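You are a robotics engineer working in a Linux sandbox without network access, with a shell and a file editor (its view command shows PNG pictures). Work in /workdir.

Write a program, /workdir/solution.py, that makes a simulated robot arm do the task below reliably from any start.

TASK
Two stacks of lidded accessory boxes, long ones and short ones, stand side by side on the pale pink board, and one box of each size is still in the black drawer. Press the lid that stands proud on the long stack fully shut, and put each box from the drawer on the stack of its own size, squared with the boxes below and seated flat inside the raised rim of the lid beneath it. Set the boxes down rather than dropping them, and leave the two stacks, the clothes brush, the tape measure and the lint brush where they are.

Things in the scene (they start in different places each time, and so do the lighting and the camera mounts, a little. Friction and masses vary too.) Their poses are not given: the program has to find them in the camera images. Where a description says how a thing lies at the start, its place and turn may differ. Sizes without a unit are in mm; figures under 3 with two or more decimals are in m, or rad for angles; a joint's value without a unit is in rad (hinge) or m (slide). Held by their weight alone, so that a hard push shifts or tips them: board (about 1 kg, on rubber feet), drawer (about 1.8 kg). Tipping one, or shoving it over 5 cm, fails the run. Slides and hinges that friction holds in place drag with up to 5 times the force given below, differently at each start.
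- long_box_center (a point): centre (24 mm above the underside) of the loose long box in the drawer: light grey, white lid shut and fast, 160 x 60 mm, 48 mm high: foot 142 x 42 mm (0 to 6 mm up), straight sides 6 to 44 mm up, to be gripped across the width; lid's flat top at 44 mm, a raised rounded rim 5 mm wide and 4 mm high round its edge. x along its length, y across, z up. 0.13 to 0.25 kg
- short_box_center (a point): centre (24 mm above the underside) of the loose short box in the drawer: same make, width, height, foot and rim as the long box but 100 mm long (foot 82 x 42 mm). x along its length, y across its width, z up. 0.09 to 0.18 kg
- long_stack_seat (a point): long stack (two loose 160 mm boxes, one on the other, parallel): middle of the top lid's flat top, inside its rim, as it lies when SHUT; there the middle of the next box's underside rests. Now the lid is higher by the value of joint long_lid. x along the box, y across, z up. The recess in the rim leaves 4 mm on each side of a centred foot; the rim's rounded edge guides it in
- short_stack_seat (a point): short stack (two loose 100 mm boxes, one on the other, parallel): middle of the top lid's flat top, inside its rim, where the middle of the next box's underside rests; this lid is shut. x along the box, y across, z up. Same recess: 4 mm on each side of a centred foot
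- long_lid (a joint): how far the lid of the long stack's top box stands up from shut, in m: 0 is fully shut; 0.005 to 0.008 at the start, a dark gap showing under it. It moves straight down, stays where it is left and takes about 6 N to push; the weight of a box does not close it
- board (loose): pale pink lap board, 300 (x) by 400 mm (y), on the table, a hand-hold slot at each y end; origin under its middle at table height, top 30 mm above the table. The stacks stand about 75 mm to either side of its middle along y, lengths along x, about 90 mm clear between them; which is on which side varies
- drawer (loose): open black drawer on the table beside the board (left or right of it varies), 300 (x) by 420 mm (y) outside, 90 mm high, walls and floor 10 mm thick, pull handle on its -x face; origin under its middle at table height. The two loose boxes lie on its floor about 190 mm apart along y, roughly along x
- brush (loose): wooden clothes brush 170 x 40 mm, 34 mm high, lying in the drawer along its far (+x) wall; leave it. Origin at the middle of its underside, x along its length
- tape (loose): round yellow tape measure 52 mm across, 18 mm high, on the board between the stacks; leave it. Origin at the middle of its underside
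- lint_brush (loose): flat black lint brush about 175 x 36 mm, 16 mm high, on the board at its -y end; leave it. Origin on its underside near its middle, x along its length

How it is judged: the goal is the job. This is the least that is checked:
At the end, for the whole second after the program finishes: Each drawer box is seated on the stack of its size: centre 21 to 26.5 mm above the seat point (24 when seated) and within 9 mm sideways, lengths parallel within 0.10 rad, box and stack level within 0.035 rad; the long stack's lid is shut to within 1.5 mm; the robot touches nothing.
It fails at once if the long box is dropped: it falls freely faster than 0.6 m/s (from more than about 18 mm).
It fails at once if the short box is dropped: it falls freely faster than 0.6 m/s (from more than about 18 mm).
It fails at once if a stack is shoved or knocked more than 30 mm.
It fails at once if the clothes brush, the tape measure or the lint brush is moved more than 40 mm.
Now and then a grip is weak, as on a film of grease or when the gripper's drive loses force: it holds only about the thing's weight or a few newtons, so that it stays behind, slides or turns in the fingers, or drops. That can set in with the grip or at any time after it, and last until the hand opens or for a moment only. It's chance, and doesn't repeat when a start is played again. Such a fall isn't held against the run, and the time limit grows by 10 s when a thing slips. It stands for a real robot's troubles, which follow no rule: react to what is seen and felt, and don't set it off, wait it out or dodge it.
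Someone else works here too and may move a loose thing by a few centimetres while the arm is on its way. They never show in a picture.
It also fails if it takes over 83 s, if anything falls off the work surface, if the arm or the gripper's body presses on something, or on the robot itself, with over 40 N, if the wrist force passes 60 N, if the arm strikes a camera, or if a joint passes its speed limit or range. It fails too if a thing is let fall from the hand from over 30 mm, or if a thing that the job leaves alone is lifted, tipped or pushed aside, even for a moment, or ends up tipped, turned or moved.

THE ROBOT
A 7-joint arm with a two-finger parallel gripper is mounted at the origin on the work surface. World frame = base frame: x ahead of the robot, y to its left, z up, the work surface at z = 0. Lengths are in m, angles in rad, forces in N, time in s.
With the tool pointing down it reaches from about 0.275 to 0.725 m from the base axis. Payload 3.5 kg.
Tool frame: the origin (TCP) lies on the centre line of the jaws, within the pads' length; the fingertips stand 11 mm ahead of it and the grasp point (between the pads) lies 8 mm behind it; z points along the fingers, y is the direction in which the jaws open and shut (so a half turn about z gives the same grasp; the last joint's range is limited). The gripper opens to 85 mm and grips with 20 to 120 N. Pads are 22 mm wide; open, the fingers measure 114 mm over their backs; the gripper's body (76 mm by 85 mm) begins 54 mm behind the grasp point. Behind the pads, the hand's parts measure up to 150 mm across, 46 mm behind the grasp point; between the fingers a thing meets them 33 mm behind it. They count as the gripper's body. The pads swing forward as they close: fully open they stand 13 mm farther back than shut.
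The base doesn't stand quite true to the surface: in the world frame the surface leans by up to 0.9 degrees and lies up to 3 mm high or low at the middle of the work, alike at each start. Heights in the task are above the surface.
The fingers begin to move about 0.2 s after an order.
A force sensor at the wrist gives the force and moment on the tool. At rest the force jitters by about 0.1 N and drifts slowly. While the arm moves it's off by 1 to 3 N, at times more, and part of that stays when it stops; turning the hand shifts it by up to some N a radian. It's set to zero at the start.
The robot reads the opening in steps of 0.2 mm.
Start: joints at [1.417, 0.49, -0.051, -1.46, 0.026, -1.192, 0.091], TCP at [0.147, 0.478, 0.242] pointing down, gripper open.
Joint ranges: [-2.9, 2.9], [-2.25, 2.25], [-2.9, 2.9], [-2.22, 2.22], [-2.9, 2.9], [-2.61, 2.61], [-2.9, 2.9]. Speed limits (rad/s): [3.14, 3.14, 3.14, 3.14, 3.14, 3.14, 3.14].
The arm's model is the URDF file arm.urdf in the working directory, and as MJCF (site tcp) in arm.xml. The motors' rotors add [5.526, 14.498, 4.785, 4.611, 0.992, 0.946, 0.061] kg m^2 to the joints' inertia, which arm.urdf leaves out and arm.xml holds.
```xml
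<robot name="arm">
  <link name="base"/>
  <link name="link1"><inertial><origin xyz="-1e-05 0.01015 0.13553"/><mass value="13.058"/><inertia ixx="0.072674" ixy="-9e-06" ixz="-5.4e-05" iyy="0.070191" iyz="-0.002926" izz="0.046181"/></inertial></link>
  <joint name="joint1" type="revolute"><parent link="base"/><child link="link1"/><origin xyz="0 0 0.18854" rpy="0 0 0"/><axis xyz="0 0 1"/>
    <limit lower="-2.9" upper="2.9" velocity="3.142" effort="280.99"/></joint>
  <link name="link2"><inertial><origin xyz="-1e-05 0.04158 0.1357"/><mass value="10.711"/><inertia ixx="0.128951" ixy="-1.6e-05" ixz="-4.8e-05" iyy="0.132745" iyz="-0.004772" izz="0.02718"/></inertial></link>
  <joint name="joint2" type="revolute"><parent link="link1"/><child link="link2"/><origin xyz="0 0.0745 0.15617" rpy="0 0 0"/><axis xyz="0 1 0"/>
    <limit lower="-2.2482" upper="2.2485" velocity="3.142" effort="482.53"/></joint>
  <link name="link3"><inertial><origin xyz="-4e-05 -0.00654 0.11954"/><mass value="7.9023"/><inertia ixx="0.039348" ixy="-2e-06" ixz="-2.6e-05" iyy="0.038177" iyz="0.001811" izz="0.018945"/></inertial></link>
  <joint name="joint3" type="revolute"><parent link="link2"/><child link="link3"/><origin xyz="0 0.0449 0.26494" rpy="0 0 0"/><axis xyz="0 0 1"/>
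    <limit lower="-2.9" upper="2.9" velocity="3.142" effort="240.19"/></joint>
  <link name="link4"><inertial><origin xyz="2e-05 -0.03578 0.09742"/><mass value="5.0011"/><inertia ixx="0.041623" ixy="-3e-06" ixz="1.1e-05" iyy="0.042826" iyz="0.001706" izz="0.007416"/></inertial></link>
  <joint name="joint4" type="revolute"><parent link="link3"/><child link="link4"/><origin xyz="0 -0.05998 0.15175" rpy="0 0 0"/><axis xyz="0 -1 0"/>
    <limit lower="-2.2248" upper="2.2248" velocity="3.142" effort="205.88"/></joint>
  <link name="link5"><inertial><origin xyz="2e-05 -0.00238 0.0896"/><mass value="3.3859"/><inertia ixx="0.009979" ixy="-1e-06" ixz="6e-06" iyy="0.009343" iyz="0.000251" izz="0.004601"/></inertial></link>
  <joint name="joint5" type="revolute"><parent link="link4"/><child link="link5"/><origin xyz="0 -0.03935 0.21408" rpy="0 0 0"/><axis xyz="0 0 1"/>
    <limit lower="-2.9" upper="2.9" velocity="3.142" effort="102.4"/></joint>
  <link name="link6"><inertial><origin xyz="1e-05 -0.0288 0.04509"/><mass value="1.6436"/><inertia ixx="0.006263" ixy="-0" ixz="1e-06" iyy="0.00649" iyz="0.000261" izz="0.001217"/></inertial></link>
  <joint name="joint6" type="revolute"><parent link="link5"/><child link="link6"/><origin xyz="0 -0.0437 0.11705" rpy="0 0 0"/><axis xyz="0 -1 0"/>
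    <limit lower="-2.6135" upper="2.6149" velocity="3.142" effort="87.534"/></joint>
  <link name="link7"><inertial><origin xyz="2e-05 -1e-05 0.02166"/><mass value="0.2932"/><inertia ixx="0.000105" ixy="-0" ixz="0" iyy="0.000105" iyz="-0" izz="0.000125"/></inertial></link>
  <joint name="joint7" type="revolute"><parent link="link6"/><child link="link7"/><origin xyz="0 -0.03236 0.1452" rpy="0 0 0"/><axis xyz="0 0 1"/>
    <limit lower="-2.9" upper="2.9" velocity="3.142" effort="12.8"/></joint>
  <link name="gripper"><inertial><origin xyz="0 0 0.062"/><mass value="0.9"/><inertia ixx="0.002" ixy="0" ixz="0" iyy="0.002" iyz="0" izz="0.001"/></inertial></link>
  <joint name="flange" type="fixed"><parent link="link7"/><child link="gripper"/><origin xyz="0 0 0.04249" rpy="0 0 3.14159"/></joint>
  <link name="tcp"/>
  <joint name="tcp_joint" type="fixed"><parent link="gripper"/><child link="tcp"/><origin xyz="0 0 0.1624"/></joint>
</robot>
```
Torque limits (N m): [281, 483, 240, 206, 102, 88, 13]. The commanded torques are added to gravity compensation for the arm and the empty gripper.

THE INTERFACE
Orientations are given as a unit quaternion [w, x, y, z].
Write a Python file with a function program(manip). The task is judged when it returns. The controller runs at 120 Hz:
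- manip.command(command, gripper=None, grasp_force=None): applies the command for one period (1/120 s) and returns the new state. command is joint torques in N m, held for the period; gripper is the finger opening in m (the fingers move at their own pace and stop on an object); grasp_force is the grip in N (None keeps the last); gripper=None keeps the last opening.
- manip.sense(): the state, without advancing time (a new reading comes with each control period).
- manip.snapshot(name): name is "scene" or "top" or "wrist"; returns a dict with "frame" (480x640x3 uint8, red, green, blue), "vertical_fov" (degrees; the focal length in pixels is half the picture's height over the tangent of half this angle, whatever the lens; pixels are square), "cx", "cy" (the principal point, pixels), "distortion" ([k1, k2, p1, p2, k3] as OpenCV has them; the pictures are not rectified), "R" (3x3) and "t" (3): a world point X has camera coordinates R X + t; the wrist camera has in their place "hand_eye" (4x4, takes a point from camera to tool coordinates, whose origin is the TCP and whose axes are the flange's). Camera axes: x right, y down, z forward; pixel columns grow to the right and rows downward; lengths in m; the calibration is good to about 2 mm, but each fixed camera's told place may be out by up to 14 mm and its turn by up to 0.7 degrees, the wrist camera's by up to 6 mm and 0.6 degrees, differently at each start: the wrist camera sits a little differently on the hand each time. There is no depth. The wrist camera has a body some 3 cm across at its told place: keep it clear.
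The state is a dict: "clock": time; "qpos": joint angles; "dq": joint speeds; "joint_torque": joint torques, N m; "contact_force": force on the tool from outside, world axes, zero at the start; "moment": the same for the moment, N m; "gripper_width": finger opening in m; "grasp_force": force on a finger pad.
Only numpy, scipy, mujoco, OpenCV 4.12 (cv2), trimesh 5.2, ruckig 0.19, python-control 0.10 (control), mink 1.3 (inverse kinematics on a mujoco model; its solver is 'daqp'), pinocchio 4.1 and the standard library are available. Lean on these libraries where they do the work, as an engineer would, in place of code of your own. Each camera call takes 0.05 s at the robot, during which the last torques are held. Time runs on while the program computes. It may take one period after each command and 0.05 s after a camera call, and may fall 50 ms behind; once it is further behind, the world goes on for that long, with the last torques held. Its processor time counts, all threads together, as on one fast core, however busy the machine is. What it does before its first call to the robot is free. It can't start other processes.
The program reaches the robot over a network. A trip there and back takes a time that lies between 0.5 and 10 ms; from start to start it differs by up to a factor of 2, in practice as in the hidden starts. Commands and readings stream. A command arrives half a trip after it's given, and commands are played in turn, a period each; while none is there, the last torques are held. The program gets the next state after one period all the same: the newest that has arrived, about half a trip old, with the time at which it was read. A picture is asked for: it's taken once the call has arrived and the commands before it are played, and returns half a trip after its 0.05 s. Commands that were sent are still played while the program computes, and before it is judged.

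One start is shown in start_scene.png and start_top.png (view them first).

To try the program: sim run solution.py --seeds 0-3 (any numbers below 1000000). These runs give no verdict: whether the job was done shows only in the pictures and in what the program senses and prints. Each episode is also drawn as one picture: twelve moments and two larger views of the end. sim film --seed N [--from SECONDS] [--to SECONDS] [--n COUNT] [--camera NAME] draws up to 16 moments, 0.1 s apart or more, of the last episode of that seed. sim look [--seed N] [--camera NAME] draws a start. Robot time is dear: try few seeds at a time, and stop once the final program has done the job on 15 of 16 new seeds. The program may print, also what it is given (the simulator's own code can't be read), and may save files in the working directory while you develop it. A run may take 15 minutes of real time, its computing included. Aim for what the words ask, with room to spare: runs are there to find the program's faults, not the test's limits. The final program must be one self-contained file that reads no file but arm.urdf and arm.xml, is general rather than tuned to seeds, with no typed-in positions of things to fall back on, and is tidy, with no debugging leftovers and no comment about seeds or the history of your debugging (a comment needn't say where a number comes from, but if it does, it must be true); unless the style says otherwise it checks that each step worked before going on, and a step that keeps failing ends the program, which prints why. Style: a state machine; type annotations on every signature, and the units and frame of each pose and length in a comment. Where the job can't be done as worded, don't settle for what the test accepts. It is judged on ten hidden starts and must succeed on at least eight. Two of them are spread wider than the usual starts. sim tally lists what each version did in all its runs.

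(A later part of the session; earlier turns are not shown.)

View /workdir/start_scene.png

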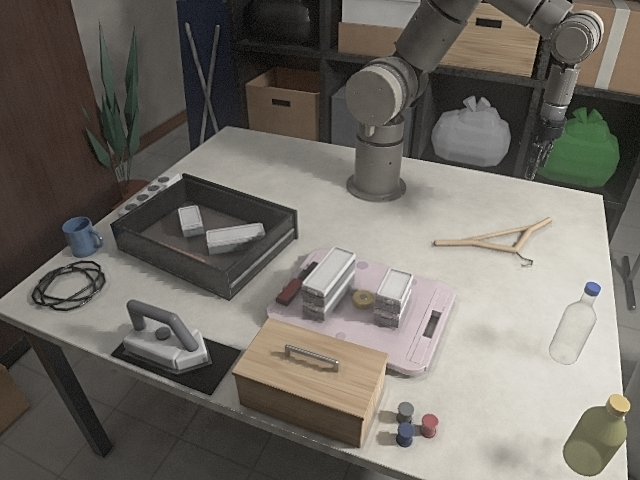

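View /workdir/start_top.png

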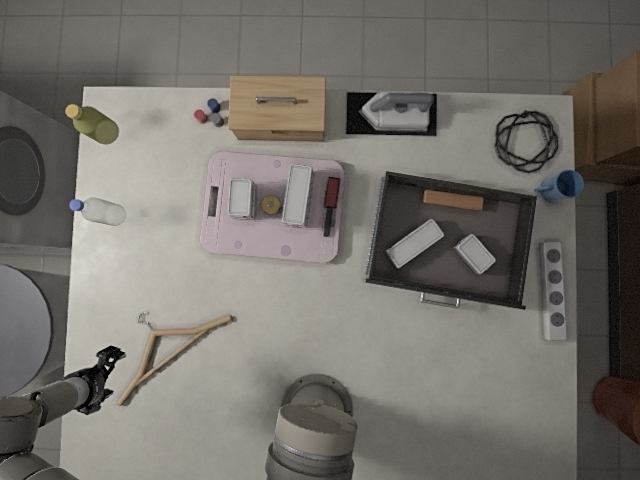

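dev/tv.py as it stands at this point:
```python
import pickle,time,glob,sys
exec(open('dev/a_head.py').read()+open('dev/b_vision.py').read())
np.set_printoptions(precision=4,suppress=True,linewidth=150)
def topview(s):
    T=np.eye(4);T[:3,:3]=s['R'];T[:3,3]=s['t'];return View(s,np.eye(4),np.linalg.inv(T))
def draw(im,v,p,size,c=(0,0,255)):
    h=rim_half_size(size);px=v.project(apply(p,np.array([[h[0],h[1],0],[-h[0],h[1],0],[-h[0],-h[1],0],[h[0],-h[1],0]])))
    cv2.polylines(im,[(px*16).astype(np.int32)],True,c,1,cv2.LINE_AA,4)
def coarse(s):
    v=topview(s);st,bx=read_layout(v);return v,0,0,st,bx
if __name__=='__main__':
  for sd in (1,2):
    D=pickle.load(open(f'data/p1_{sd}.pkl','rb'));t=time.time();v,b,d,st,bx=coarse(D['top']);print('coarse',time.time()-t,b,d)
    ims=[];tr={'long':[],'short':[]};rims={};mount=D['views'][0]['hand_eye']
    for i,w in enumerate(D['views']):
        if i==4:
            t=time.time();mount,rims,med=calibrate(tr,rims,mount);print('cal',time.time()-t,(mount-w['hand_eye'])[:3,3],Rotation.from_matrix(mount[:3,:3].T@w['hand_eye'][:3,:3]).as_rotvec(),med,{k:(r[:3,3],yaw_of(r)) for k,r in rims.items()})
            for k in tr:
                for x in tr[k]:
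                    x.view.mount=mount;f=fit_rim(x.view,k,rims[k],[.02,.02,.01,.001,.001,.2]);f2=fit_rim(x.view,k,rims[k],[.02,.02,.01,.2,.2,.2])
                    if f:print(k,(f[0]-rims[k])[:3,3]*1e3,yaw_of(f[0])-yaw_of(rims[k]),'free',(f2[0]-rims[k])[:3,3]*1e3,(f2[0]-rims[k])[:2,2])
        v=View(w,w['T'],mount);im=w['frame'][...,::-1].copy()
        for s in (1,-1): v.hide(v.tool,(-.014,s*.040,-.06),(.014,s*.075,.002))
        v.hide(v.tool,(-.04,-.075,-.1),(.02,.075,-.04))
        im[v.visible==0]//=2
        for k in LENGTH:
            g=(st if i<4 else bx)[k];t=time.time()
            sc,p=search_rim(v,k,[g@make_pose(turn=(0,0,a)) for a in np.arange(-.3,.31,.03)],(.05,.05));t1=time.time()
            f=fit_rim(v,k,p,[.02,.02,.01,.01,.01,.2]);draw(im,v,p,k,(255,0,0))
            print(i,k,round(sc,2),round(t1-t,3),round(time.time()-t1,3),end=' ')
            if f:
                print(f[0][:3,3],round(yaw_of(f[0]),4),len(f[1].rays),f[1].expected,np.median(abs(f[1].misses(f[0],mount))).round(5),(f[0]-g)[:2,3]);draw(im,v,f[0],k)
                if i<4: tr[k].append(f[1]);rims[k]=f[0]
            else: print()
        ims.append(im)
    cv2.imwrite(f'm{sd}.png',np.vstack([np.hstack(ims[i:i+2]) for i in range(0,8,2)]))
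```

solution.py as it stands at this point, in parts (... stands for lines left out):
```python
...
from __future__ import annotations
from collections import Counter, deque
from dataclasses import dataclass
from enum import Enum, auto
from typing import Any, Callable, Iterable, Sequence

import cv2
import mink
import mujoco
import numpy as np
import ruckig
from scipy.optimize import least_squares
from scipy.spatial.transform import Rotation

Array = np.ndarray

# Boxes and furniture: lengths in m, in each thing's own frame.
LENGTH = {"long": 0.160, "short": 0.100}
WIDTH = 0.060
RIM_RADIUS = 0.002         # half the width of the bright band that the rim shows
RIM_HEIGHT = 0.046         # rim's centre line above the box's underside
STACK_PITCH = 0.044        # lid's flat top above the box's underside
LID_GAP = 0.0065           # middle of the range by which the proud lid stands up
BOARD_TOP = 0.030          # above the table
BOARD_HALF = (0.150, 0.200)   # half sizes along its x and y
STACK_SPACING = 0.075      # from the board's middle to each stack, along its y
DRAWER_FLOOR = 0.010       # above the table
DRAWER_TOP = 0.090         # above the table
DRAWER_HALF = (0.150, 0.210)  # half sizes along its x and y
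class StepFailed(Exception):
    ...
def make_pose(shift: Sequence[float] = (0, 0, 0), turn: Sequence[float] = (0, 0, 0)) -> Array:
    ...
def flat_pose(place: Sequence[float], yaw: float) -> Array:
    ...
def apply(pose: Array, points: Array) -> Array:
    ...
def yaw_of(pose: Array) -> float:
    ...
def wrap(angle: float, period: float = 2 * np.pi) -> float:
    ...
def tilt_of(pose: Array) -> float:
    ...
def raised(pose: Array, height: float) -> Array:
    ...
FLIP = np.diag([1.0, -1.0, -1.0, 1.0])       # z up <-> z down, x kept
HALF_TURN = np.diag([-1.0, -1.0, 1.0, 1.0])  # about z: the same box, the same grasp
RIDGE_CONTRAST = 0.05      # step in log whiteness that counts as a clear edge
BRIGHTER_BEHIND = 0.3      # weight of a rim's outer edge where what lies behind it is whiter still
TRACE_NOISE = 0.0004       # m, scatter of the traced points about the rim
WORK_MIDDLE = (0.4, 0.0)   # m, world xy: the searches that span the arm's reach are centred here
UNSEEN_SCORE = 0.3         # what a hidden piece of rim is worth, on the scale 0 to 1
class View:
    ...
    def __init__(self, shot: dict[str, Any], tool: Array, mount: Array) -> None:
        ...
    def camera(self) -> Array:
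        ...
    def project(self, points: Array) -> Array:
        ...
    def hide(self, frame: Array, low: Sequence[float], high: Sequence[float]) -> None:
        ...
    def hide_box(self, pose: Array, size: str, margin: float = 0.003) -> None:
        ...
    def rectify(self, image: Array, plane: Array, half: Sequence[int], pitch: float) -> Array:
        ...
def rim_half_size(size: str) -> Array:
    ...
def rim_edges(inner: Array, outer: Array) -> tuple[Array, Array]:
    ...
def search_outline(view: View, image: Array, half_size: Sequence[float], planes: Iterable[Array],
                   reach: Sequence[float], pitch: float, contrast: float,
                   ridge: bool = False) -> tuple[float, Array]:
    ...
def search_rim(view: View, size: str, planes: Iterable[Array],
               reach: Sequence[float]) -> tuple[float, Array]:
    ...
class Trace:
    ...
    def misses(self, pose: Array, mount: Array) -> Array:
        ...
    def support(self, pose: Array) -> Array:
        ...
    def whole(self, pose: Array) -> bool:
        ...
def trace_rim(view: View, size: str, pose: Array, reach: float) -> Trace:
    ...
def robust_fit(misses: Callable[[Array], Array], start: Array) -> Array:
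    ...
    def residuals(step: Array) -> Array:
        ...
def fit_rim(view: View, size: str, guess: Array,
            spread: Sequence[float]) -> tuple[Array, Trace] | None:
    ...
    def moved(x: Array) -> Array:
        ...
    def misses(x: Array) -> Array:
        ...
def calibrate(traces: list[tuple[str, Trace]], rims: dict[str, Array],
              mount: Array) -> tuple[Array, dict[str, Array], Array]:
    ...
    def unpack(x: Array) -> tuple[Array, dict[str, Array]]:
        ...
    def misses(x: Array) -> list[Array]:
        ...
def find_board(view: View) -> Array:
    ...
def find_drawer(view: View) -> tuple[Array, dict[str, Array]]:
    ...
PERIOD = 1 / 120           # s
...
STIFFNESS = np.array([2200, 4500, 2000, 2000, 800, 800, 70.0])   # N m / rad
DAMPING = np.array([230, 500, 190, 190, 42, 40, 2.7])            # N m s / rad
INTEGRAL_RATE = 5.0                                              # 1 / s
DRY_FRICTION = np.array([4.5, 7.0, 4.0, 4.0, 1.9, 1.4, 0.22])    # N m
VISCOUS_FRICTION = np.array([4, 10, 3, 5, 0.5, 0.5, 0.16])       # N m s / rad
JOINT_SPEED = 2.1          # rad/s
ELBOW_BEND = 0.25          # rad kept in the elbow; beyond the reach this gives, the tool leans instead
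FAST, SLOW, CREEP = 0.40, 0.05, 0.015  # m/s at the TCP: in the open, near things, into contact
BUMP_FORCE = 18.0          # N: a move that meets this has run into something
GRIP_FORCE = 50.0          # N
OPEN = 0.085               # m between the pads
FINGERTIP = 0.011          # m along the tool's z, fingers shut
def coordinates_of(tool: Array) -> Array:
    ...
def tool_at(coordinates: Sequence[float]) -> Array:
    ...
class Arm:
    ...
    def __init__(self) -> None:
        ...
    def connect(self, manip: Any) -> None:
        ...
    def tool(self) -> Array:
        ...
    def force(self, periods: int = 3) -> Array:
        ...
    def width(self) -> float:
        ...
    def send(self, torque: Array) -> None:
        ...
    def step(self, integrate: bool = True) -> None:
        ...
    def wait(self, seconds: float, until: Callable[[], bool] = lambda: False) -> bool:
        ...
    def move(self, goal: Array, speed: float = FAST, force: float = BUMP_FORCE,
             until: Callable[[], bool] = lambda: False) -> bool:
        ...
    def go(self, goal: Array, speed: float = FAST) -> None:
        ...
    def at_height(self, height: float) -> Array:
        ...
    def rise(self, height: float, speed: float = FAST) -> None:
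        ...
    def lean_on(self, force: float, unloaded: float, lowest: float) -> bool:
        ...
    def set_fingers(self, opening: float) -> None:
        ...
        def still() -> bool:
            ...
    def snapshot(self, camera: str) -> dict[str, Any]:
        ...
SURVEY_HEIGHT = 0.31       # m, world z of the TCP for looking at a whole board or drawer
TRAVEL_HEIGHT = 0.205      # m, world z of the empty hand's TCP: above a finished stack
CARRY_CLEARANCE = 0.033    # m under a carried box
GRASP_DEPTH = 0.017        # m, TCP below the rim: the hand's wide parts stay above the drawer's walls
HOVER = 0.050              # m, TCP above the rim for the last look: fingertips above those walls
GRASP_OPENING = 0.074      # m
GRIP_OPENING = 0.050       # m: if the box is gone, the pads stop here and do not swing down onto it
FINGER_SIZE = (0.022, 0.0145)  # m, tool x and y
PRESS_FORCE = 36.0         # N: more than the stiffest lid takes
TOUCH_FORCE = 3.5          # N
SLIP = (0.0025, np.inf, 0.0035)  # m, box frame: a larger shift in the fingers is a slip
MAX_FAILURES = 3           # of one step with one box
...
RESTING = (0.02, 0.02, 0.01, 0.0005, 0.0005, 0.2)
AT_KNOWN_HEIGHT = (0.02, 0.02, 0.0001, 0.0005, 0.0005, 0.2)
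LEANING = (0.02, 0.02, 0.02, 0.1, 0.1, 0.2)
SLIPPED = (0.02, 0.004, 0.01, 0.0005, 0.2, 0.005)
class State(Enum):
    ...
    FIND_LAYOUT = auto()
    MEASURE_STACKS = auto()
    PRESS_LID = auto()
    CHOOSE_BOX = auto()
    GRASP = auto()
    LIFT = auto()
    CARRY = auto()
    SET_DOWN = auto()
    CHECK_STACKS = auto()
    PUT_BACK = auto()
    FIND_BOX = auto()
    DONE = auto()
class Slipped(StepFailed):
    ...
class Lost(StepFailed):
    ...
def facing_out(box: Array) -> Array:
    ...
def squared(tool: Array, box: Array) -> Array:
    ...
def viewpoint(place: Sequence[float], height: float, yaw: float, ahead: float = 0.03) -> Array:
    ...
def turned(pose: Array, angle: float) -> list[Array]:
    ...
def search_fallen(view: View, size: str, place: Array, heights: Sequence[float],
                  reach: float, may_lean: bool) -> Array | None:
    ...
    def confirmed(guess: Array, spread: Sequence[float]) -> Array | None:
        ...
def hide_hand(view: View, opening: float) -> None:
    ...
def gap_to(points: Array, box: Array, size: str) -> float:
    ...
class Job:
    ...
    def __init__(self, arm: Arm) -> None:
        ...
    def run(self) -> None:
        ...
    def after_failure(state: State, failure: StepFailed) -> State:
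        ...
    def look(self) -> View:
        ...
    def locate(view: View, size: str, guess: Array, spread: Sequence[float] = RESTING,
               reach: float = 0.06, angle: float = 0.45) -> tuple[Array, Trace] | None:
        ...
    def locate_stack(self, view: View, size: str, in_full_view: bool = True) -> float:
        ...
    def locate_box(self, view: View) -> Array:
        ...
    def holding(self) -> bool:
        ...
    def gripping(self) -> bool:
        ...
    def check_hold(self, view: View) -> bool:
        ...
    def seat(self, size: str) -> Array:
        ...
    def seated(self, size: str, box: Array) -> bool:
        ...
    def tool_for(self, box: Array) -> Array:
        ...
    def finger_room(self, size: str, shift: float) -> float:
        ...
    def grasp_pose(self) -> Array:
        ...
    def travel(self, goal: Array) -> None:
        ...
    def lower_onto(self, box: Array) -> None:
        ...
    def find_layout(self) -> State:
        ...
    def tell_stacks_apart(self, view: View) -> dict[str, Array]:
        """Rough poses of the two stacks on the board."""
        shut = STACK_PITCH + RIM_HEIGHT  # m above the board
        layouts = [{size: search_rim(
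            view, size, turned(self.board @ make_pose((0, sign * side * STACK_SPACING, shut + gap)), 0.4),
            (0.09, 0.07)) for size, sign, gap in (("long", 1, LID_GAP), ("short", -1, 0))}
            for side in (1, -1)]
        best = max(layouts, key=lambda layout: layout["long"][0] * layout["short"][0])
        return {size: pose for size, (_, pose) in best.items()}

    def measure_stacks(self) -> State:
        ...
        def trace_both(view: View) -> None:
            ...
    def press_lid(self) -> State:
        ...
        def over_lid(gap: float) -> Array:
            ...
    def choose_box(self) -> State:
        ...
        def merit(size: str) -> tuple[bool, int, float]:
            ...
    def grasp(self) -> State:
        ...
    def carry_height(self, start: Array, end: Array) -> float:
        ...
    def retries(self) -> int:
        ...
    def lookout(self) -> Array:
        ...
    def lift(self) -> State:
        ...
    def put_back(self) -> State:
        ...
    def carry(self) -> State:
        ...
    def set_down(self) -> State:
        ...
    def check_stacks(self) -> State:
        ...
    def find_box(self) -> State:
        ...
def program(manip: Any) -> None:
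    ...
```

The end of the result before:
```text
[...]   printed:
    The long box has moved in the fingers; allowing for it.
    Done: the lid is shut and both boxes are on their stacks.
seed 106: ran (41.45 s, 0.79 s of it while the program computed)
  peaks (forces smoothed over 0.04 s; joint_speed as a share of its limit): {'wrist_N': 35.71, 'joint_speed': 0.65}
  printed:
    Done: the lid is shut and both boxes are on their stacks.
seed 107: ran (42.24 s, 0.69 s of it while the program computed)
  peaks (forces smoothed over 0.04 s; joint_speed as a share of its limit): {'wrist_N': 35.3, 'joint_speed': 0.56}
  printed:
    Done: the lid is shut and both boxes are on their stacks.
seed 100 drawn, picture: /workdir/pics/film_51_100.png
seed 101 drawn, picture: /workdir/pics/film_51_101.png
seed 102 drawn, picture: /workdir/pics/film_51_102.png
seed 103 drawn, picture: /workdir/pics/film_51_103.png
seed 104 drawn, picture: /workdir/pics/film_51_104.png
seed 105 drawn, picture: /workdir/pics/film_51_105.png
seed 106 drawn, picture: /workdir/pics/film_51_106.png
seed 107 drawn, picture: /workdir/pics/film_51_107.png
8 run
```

```bash
cd /workdir; sed -n 870p solution.py; python3 - <<'E'
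s=open('dev/a_head.py').read().replace("from scipy.spatial.transform import Rotation\n","");open('dev/a_head.py','w').write(s)
s=open('dev/d_job.py').read()
s=s.replace('''        shut = STACK_PITCH + RIM_HEIGHT  # m above the board
        layouts = [{size: search_rim(
            view, size, turned(self.board @ make_pose((0, sign * side * STACK_SPACING, shut + gap)), 0.4),
            (0.09, 0.07)) for size, sign, gap in (("long", 1, LID_GAP), ("short", -1, 0))}
            for side in (1, -1)]
''','''        def search(size: str, side: int, gap: float) -> tuple[float, Array]:
            place = (0, side * STACK_SPACING, STACK_PITCH + RIM_HEIGHT + gap)  # m, board frame
            return search_rim(view, size, turned(self.board @ make_pose(place), 0.4), (0.09, 0.07))

        layouts = [{"long": search("long", side, LID_GAP), "short": search("short", -side, 0.0)}
                   for side in (1, -1)]
''');open('dev/d_job.py','w').write(s)
E
python3 dev/build.py; python3 -m pyflakes solution.py; awk 'length>105{print FNR}' solution.py; sim run solution.py --seeds 108-115 | grep -v drawn; python3 -c "
import cv2,glob,numpy as np
for n,r in (('m.png',range(100,108)),('m1.png',range(108,116))):
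    im=[cv2.imread(sorted(glob.glob(f'pics/film_*_{s}.png'))[-1]) for s in r]
    im=[np.hstack([i[675:,:600],cv2.resize(i[450:675,900:1200][40:190,20:220],(600,450),interpolation=cv2.INTER_CUBIC)]) for i in im]
    cv2.imwrite(n,cv2.resize(np.vstack([np.hstack(im[i:i+2]) for i in range(0,8,2)]),None,fx=.83,fy=.83,interpolation=cv2.INTER_AREA))"
```

View /workdir/m.png

View /workdir/m1.png

```text
            view, size, turned(self.board @ make_pose((0, sign * side * STACK_SPACING, shut + gap)), 0.4),
seed 108: ran (46.97 s, 0.73 s of it while the program computed)
  peaks (forces smoothed over 0.04 s; joint_speed as a share of its limit): {'wrist_N': 36.01, 'joint_speed': 0.56}
  printed:
    20.2 s, LIFT: the grip on the short box is weak, or the box is caught
    Done: the lid is shut and both boxes are on their stacks.
seed 109: ran (41.48 s, 0.72 s of it while the program computed)
  peaks (forces smoothed over 0.04 s; joint_speed as a share of its limit): {'wrist_N': 36.76, 'joint_speed': 0.56}
  printed:
    Done: the lid is shut and both boxes are on their stacks.
seed 110: ran (42.93 s, 0.61 s of it while the program computed)
  peaks (forces smoothed over 0.04 s; joint_speed as a share of its limit): {'wrist_N': 36.09, 'joint_speed': 0.57}
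  printed:
    Done: the lid is shut and both boxes are on their stacks.
seed 111: ran (44.37 s, 1.02 s of it while the program computed)
  peaks (forces smoothed over 0.04 s; joint_speed as a share of its limit): {'wrist_N': 35.58, 'joint_speed': 0.58}
  printed:
    The long box has moved in the fingers; allowing for it.
    Done: the lid is shut and both boxes are on their stacks.
seed 112: ran (42.68 s, 0.83 s of it while the program computed)
  peaks (forces smoothed over 0.04 s; joint_speed as a share of its limit): {'wrist_N': 36.17, 'joint_speed': 0.58}
  printed:
    Done: the lid is shut and both boxes are on their stacks.
seed 113: ran (43.41 s, 0.7 s of it while the program computed)
  peaks (forces smoothed over 0.04 s; joint_speed as a share of its limit): {'wrist_N': 35.96, 'joint_speed': 0.61}
  printed:
    Done: the lid is shut and both boxes are on their stacks.
seed 114: ran (40.64 s, 0.68 s of it while the program computed)
  peaks (forces smoothed over 0.04 s; joint_speed as a share of its limit): {'wrist_N': 35.8, 'joint_speed': 0.65}
  printed:
    Done: the lid is shut and both boxes are on their stacks.
seed 115: ran (46.46 s, 0.84 s of it while the program computed)
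  peaks (forces smoothed over 0.04 s; joint_speed as a share of its limit): {'wrist_N': 37.45, 'joint_speed': 0.64}
  printed:
    19.2 s, LIFT: the grip on the short box is weak, or the box is caught
    Done: the lid is shut and both boxes are on their stacks.
8 run
```

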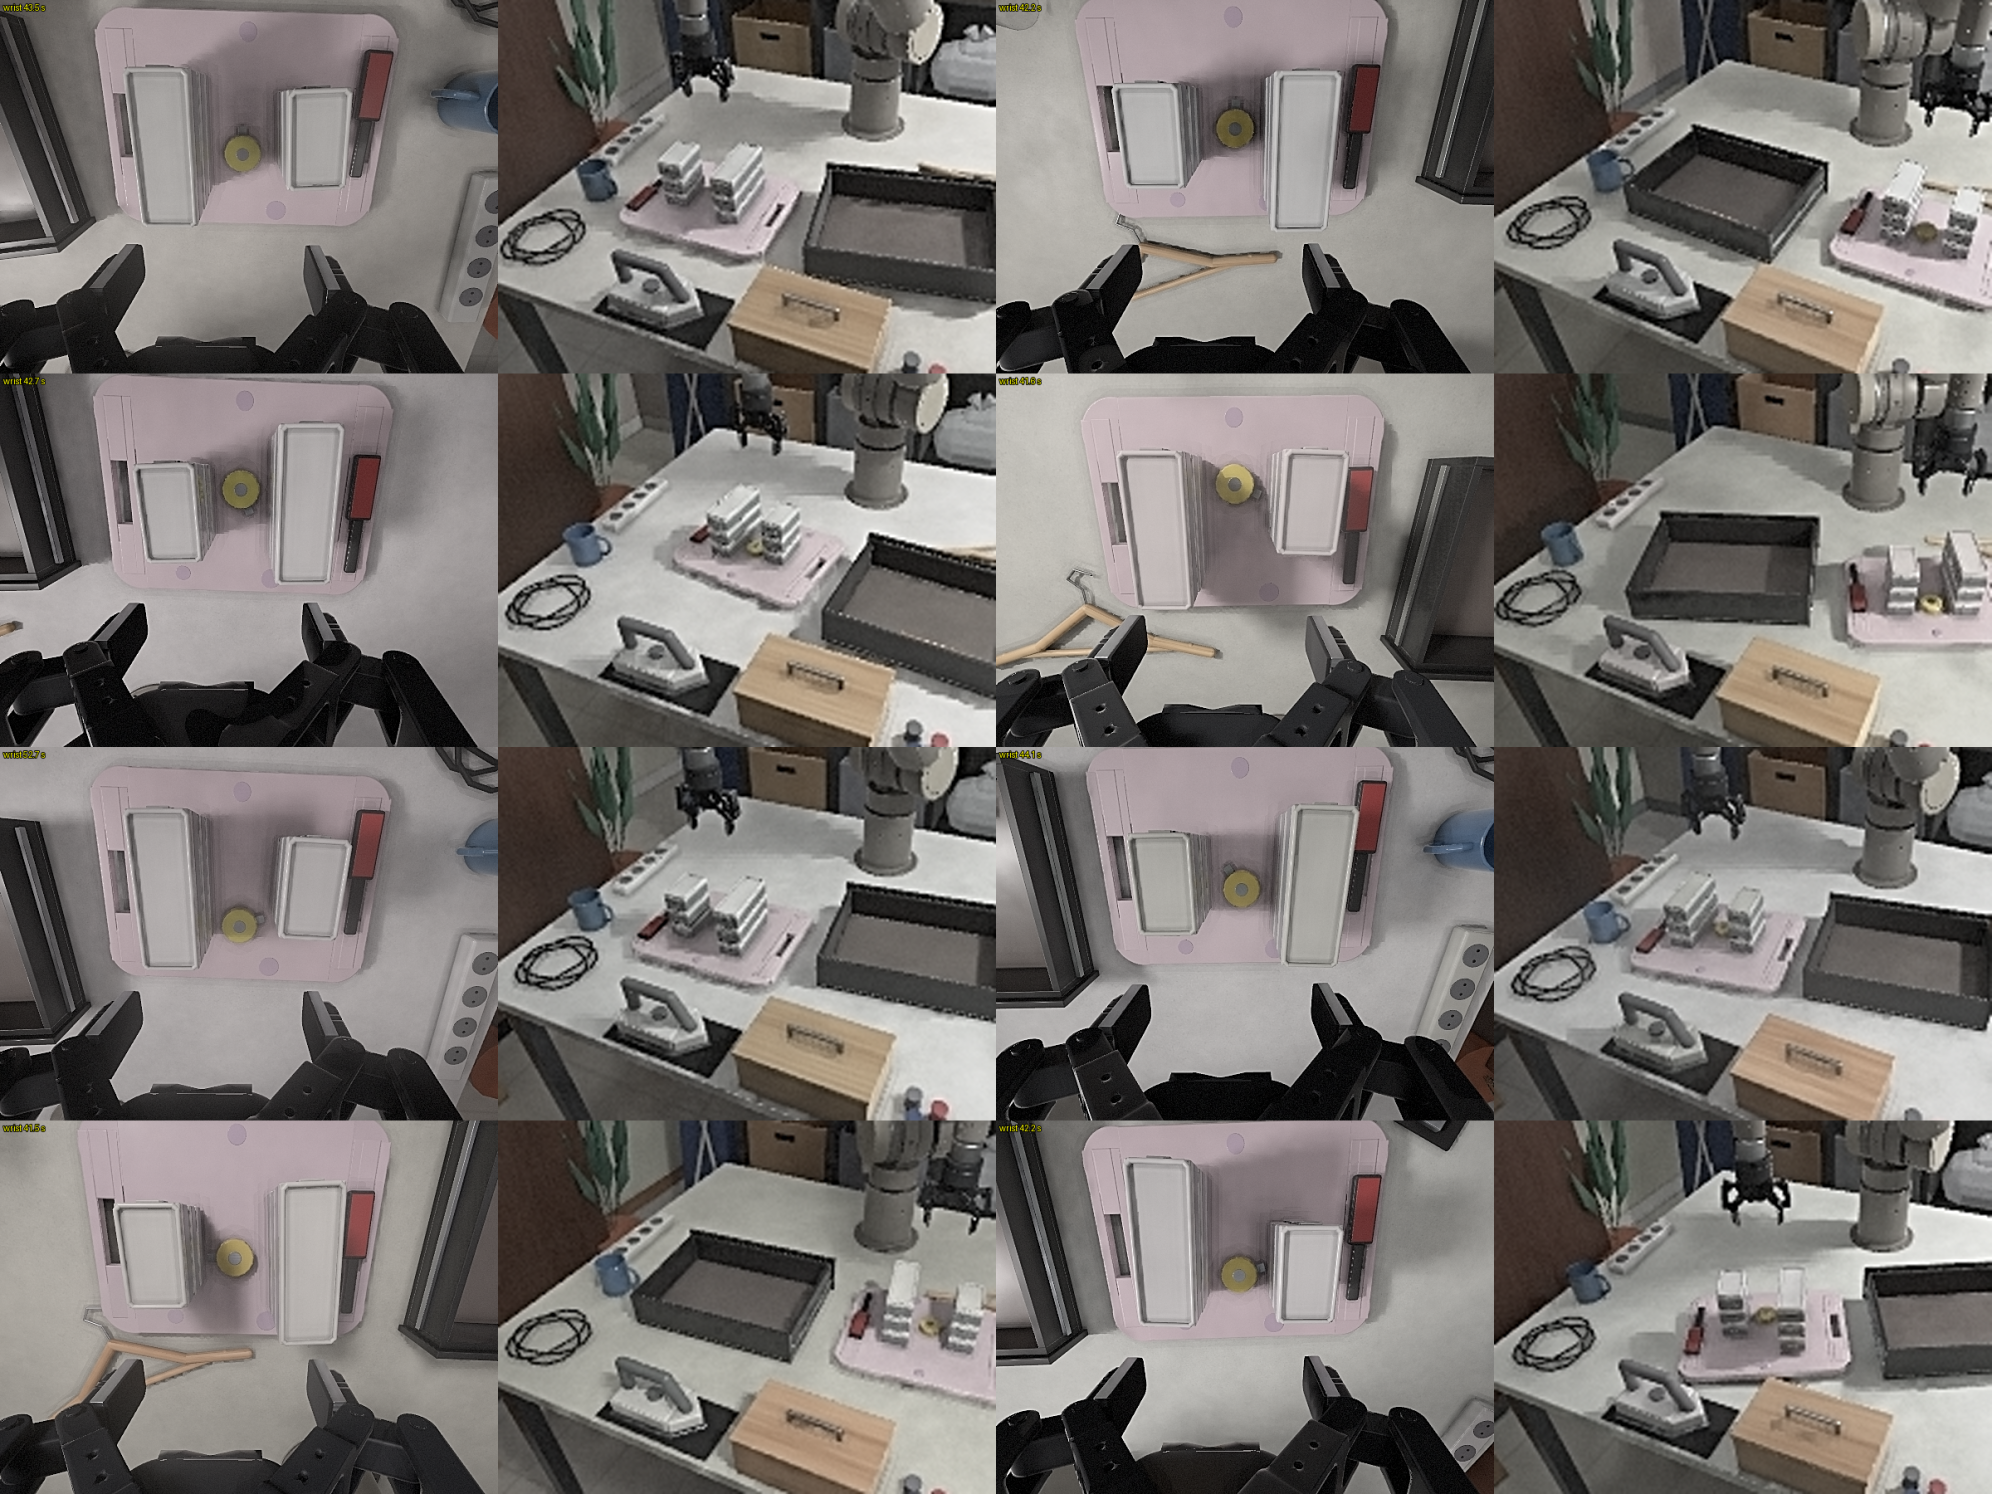

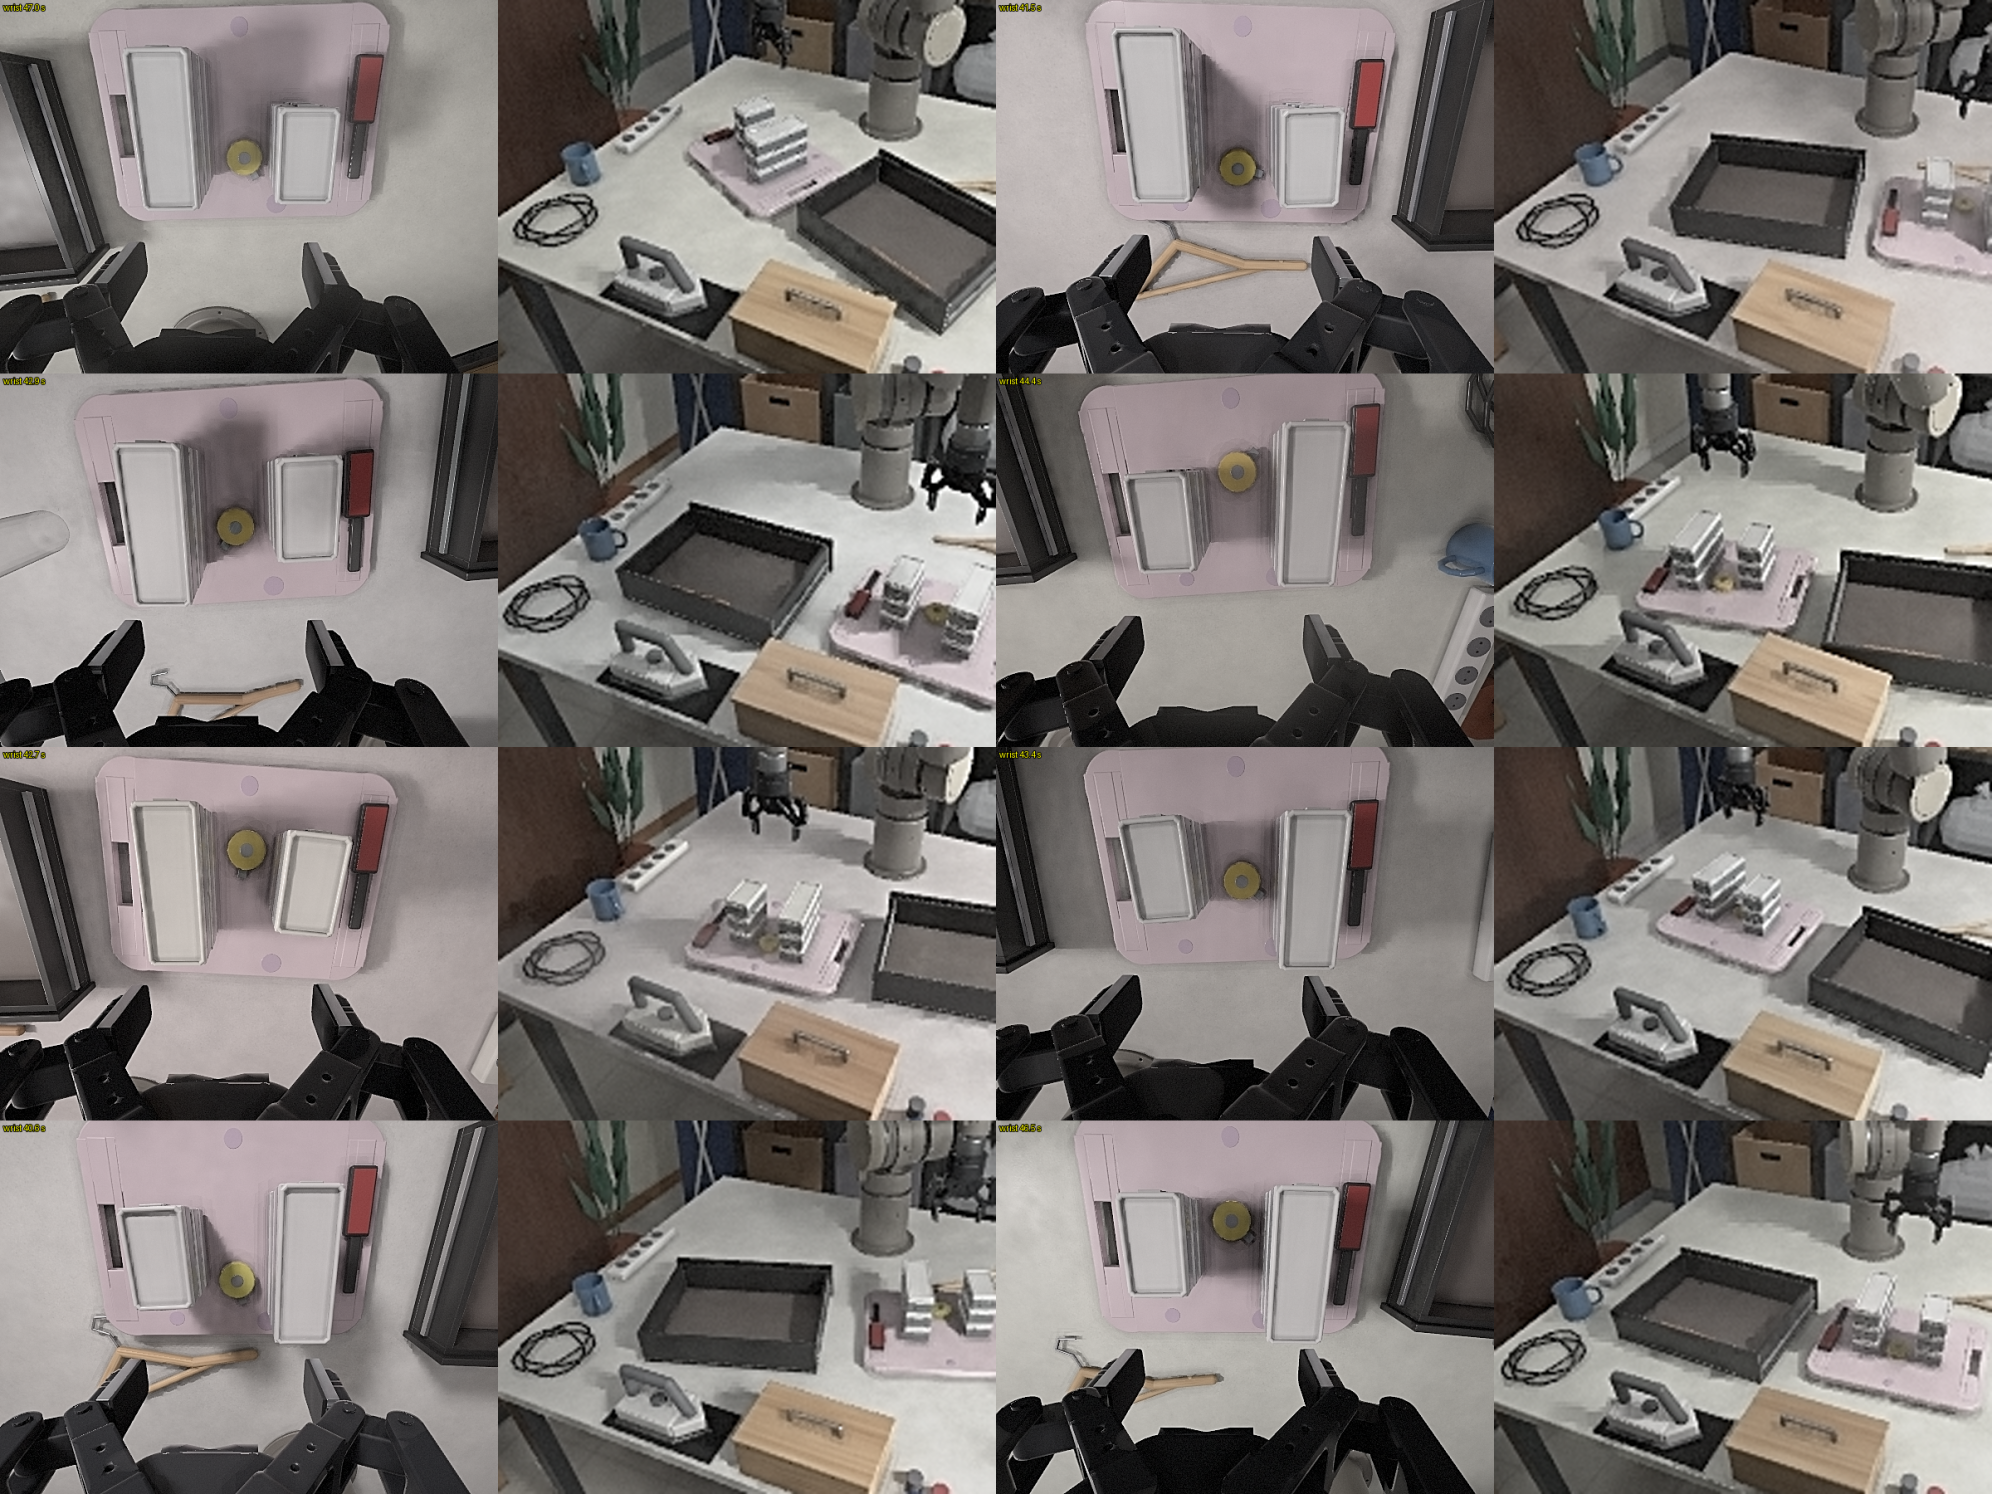

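```bash
cd /workdir && python3 -m py_compile solution.py && wc -l solution.py && grep -n -i -E "seed|debug|imwrite|open\(" solution.py; sim tally | tail -60
```

```text
1131 solution.py
version 1, dev/p0.py: 1 runs, on seeds 1; peak wrist force 1 N, highest fall 0 mm, largest shift of a thing to be left alone 0 mm
version 2, dev/p1.py: 2 runs, on seeds 1-2; peak wrist force 6 N, highest fall 0 mm, largest shift of a thing to be left alone 0 mm
version 3, dev/logged.py: 1 runs, on seeds 3; peak wrist force 38 N, highest fall 0 mm, largest shift of a thing to be left alone 1 mm
version 4, dev/logged.py: 3 runs, on seeds 4-6; peak wrist force 37 N, highest fall 0 mm, largest shift of a thing to be left alone 2 mm
version 5, dev/logged.py: 8 runs, on seeds 7-14; peak wrist force 38 N, highest fall 0 mm, largest shift of a thing to be left alone 2 mm
version 6, dev/logged.py: 8 runs, on seeds 8-9,15-20; peak wrist force 57 N, highest fall 0 mm, largest shift of a thing to be left alone 2 mm
version 7, dev/inject.py: 6 runs, on seeds 21-26; peak wrist force 47 N, highest fall 107 mm, largest shift of a thing to be left alone 55 mm
version 8, dev/logged.py: 8 runs, on seeds 24,27-33; peak wrist force 38 N, highest fall 0 mm, largest shift of a thing to be left alone 1 mm
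version 9, dev/moved.py: 4 runs, on seeds 27,34-36; peak wrist force 38 N, highest fall 0 mm, largest shift of a thing to be left alone 2 mm
version 10, dev/moved.py: 2 runs, on seeds 27,35; peak wrist force 38 N, highest fall 0 mm, largest shift of a thing to be left alone 1 mm
version 11, solution.py: 8 runs, on seeds 100-107; peak wrist force 37 N, highest fall 0 mm, largest shift of a thing to be left alone 2 mm
version 12, solution.py as it stands: 8 runs, on seeds 108-115; peak wrist force 38 N, highest fall 0 mm, largest shift of a thing to be left alone 1 mm
```

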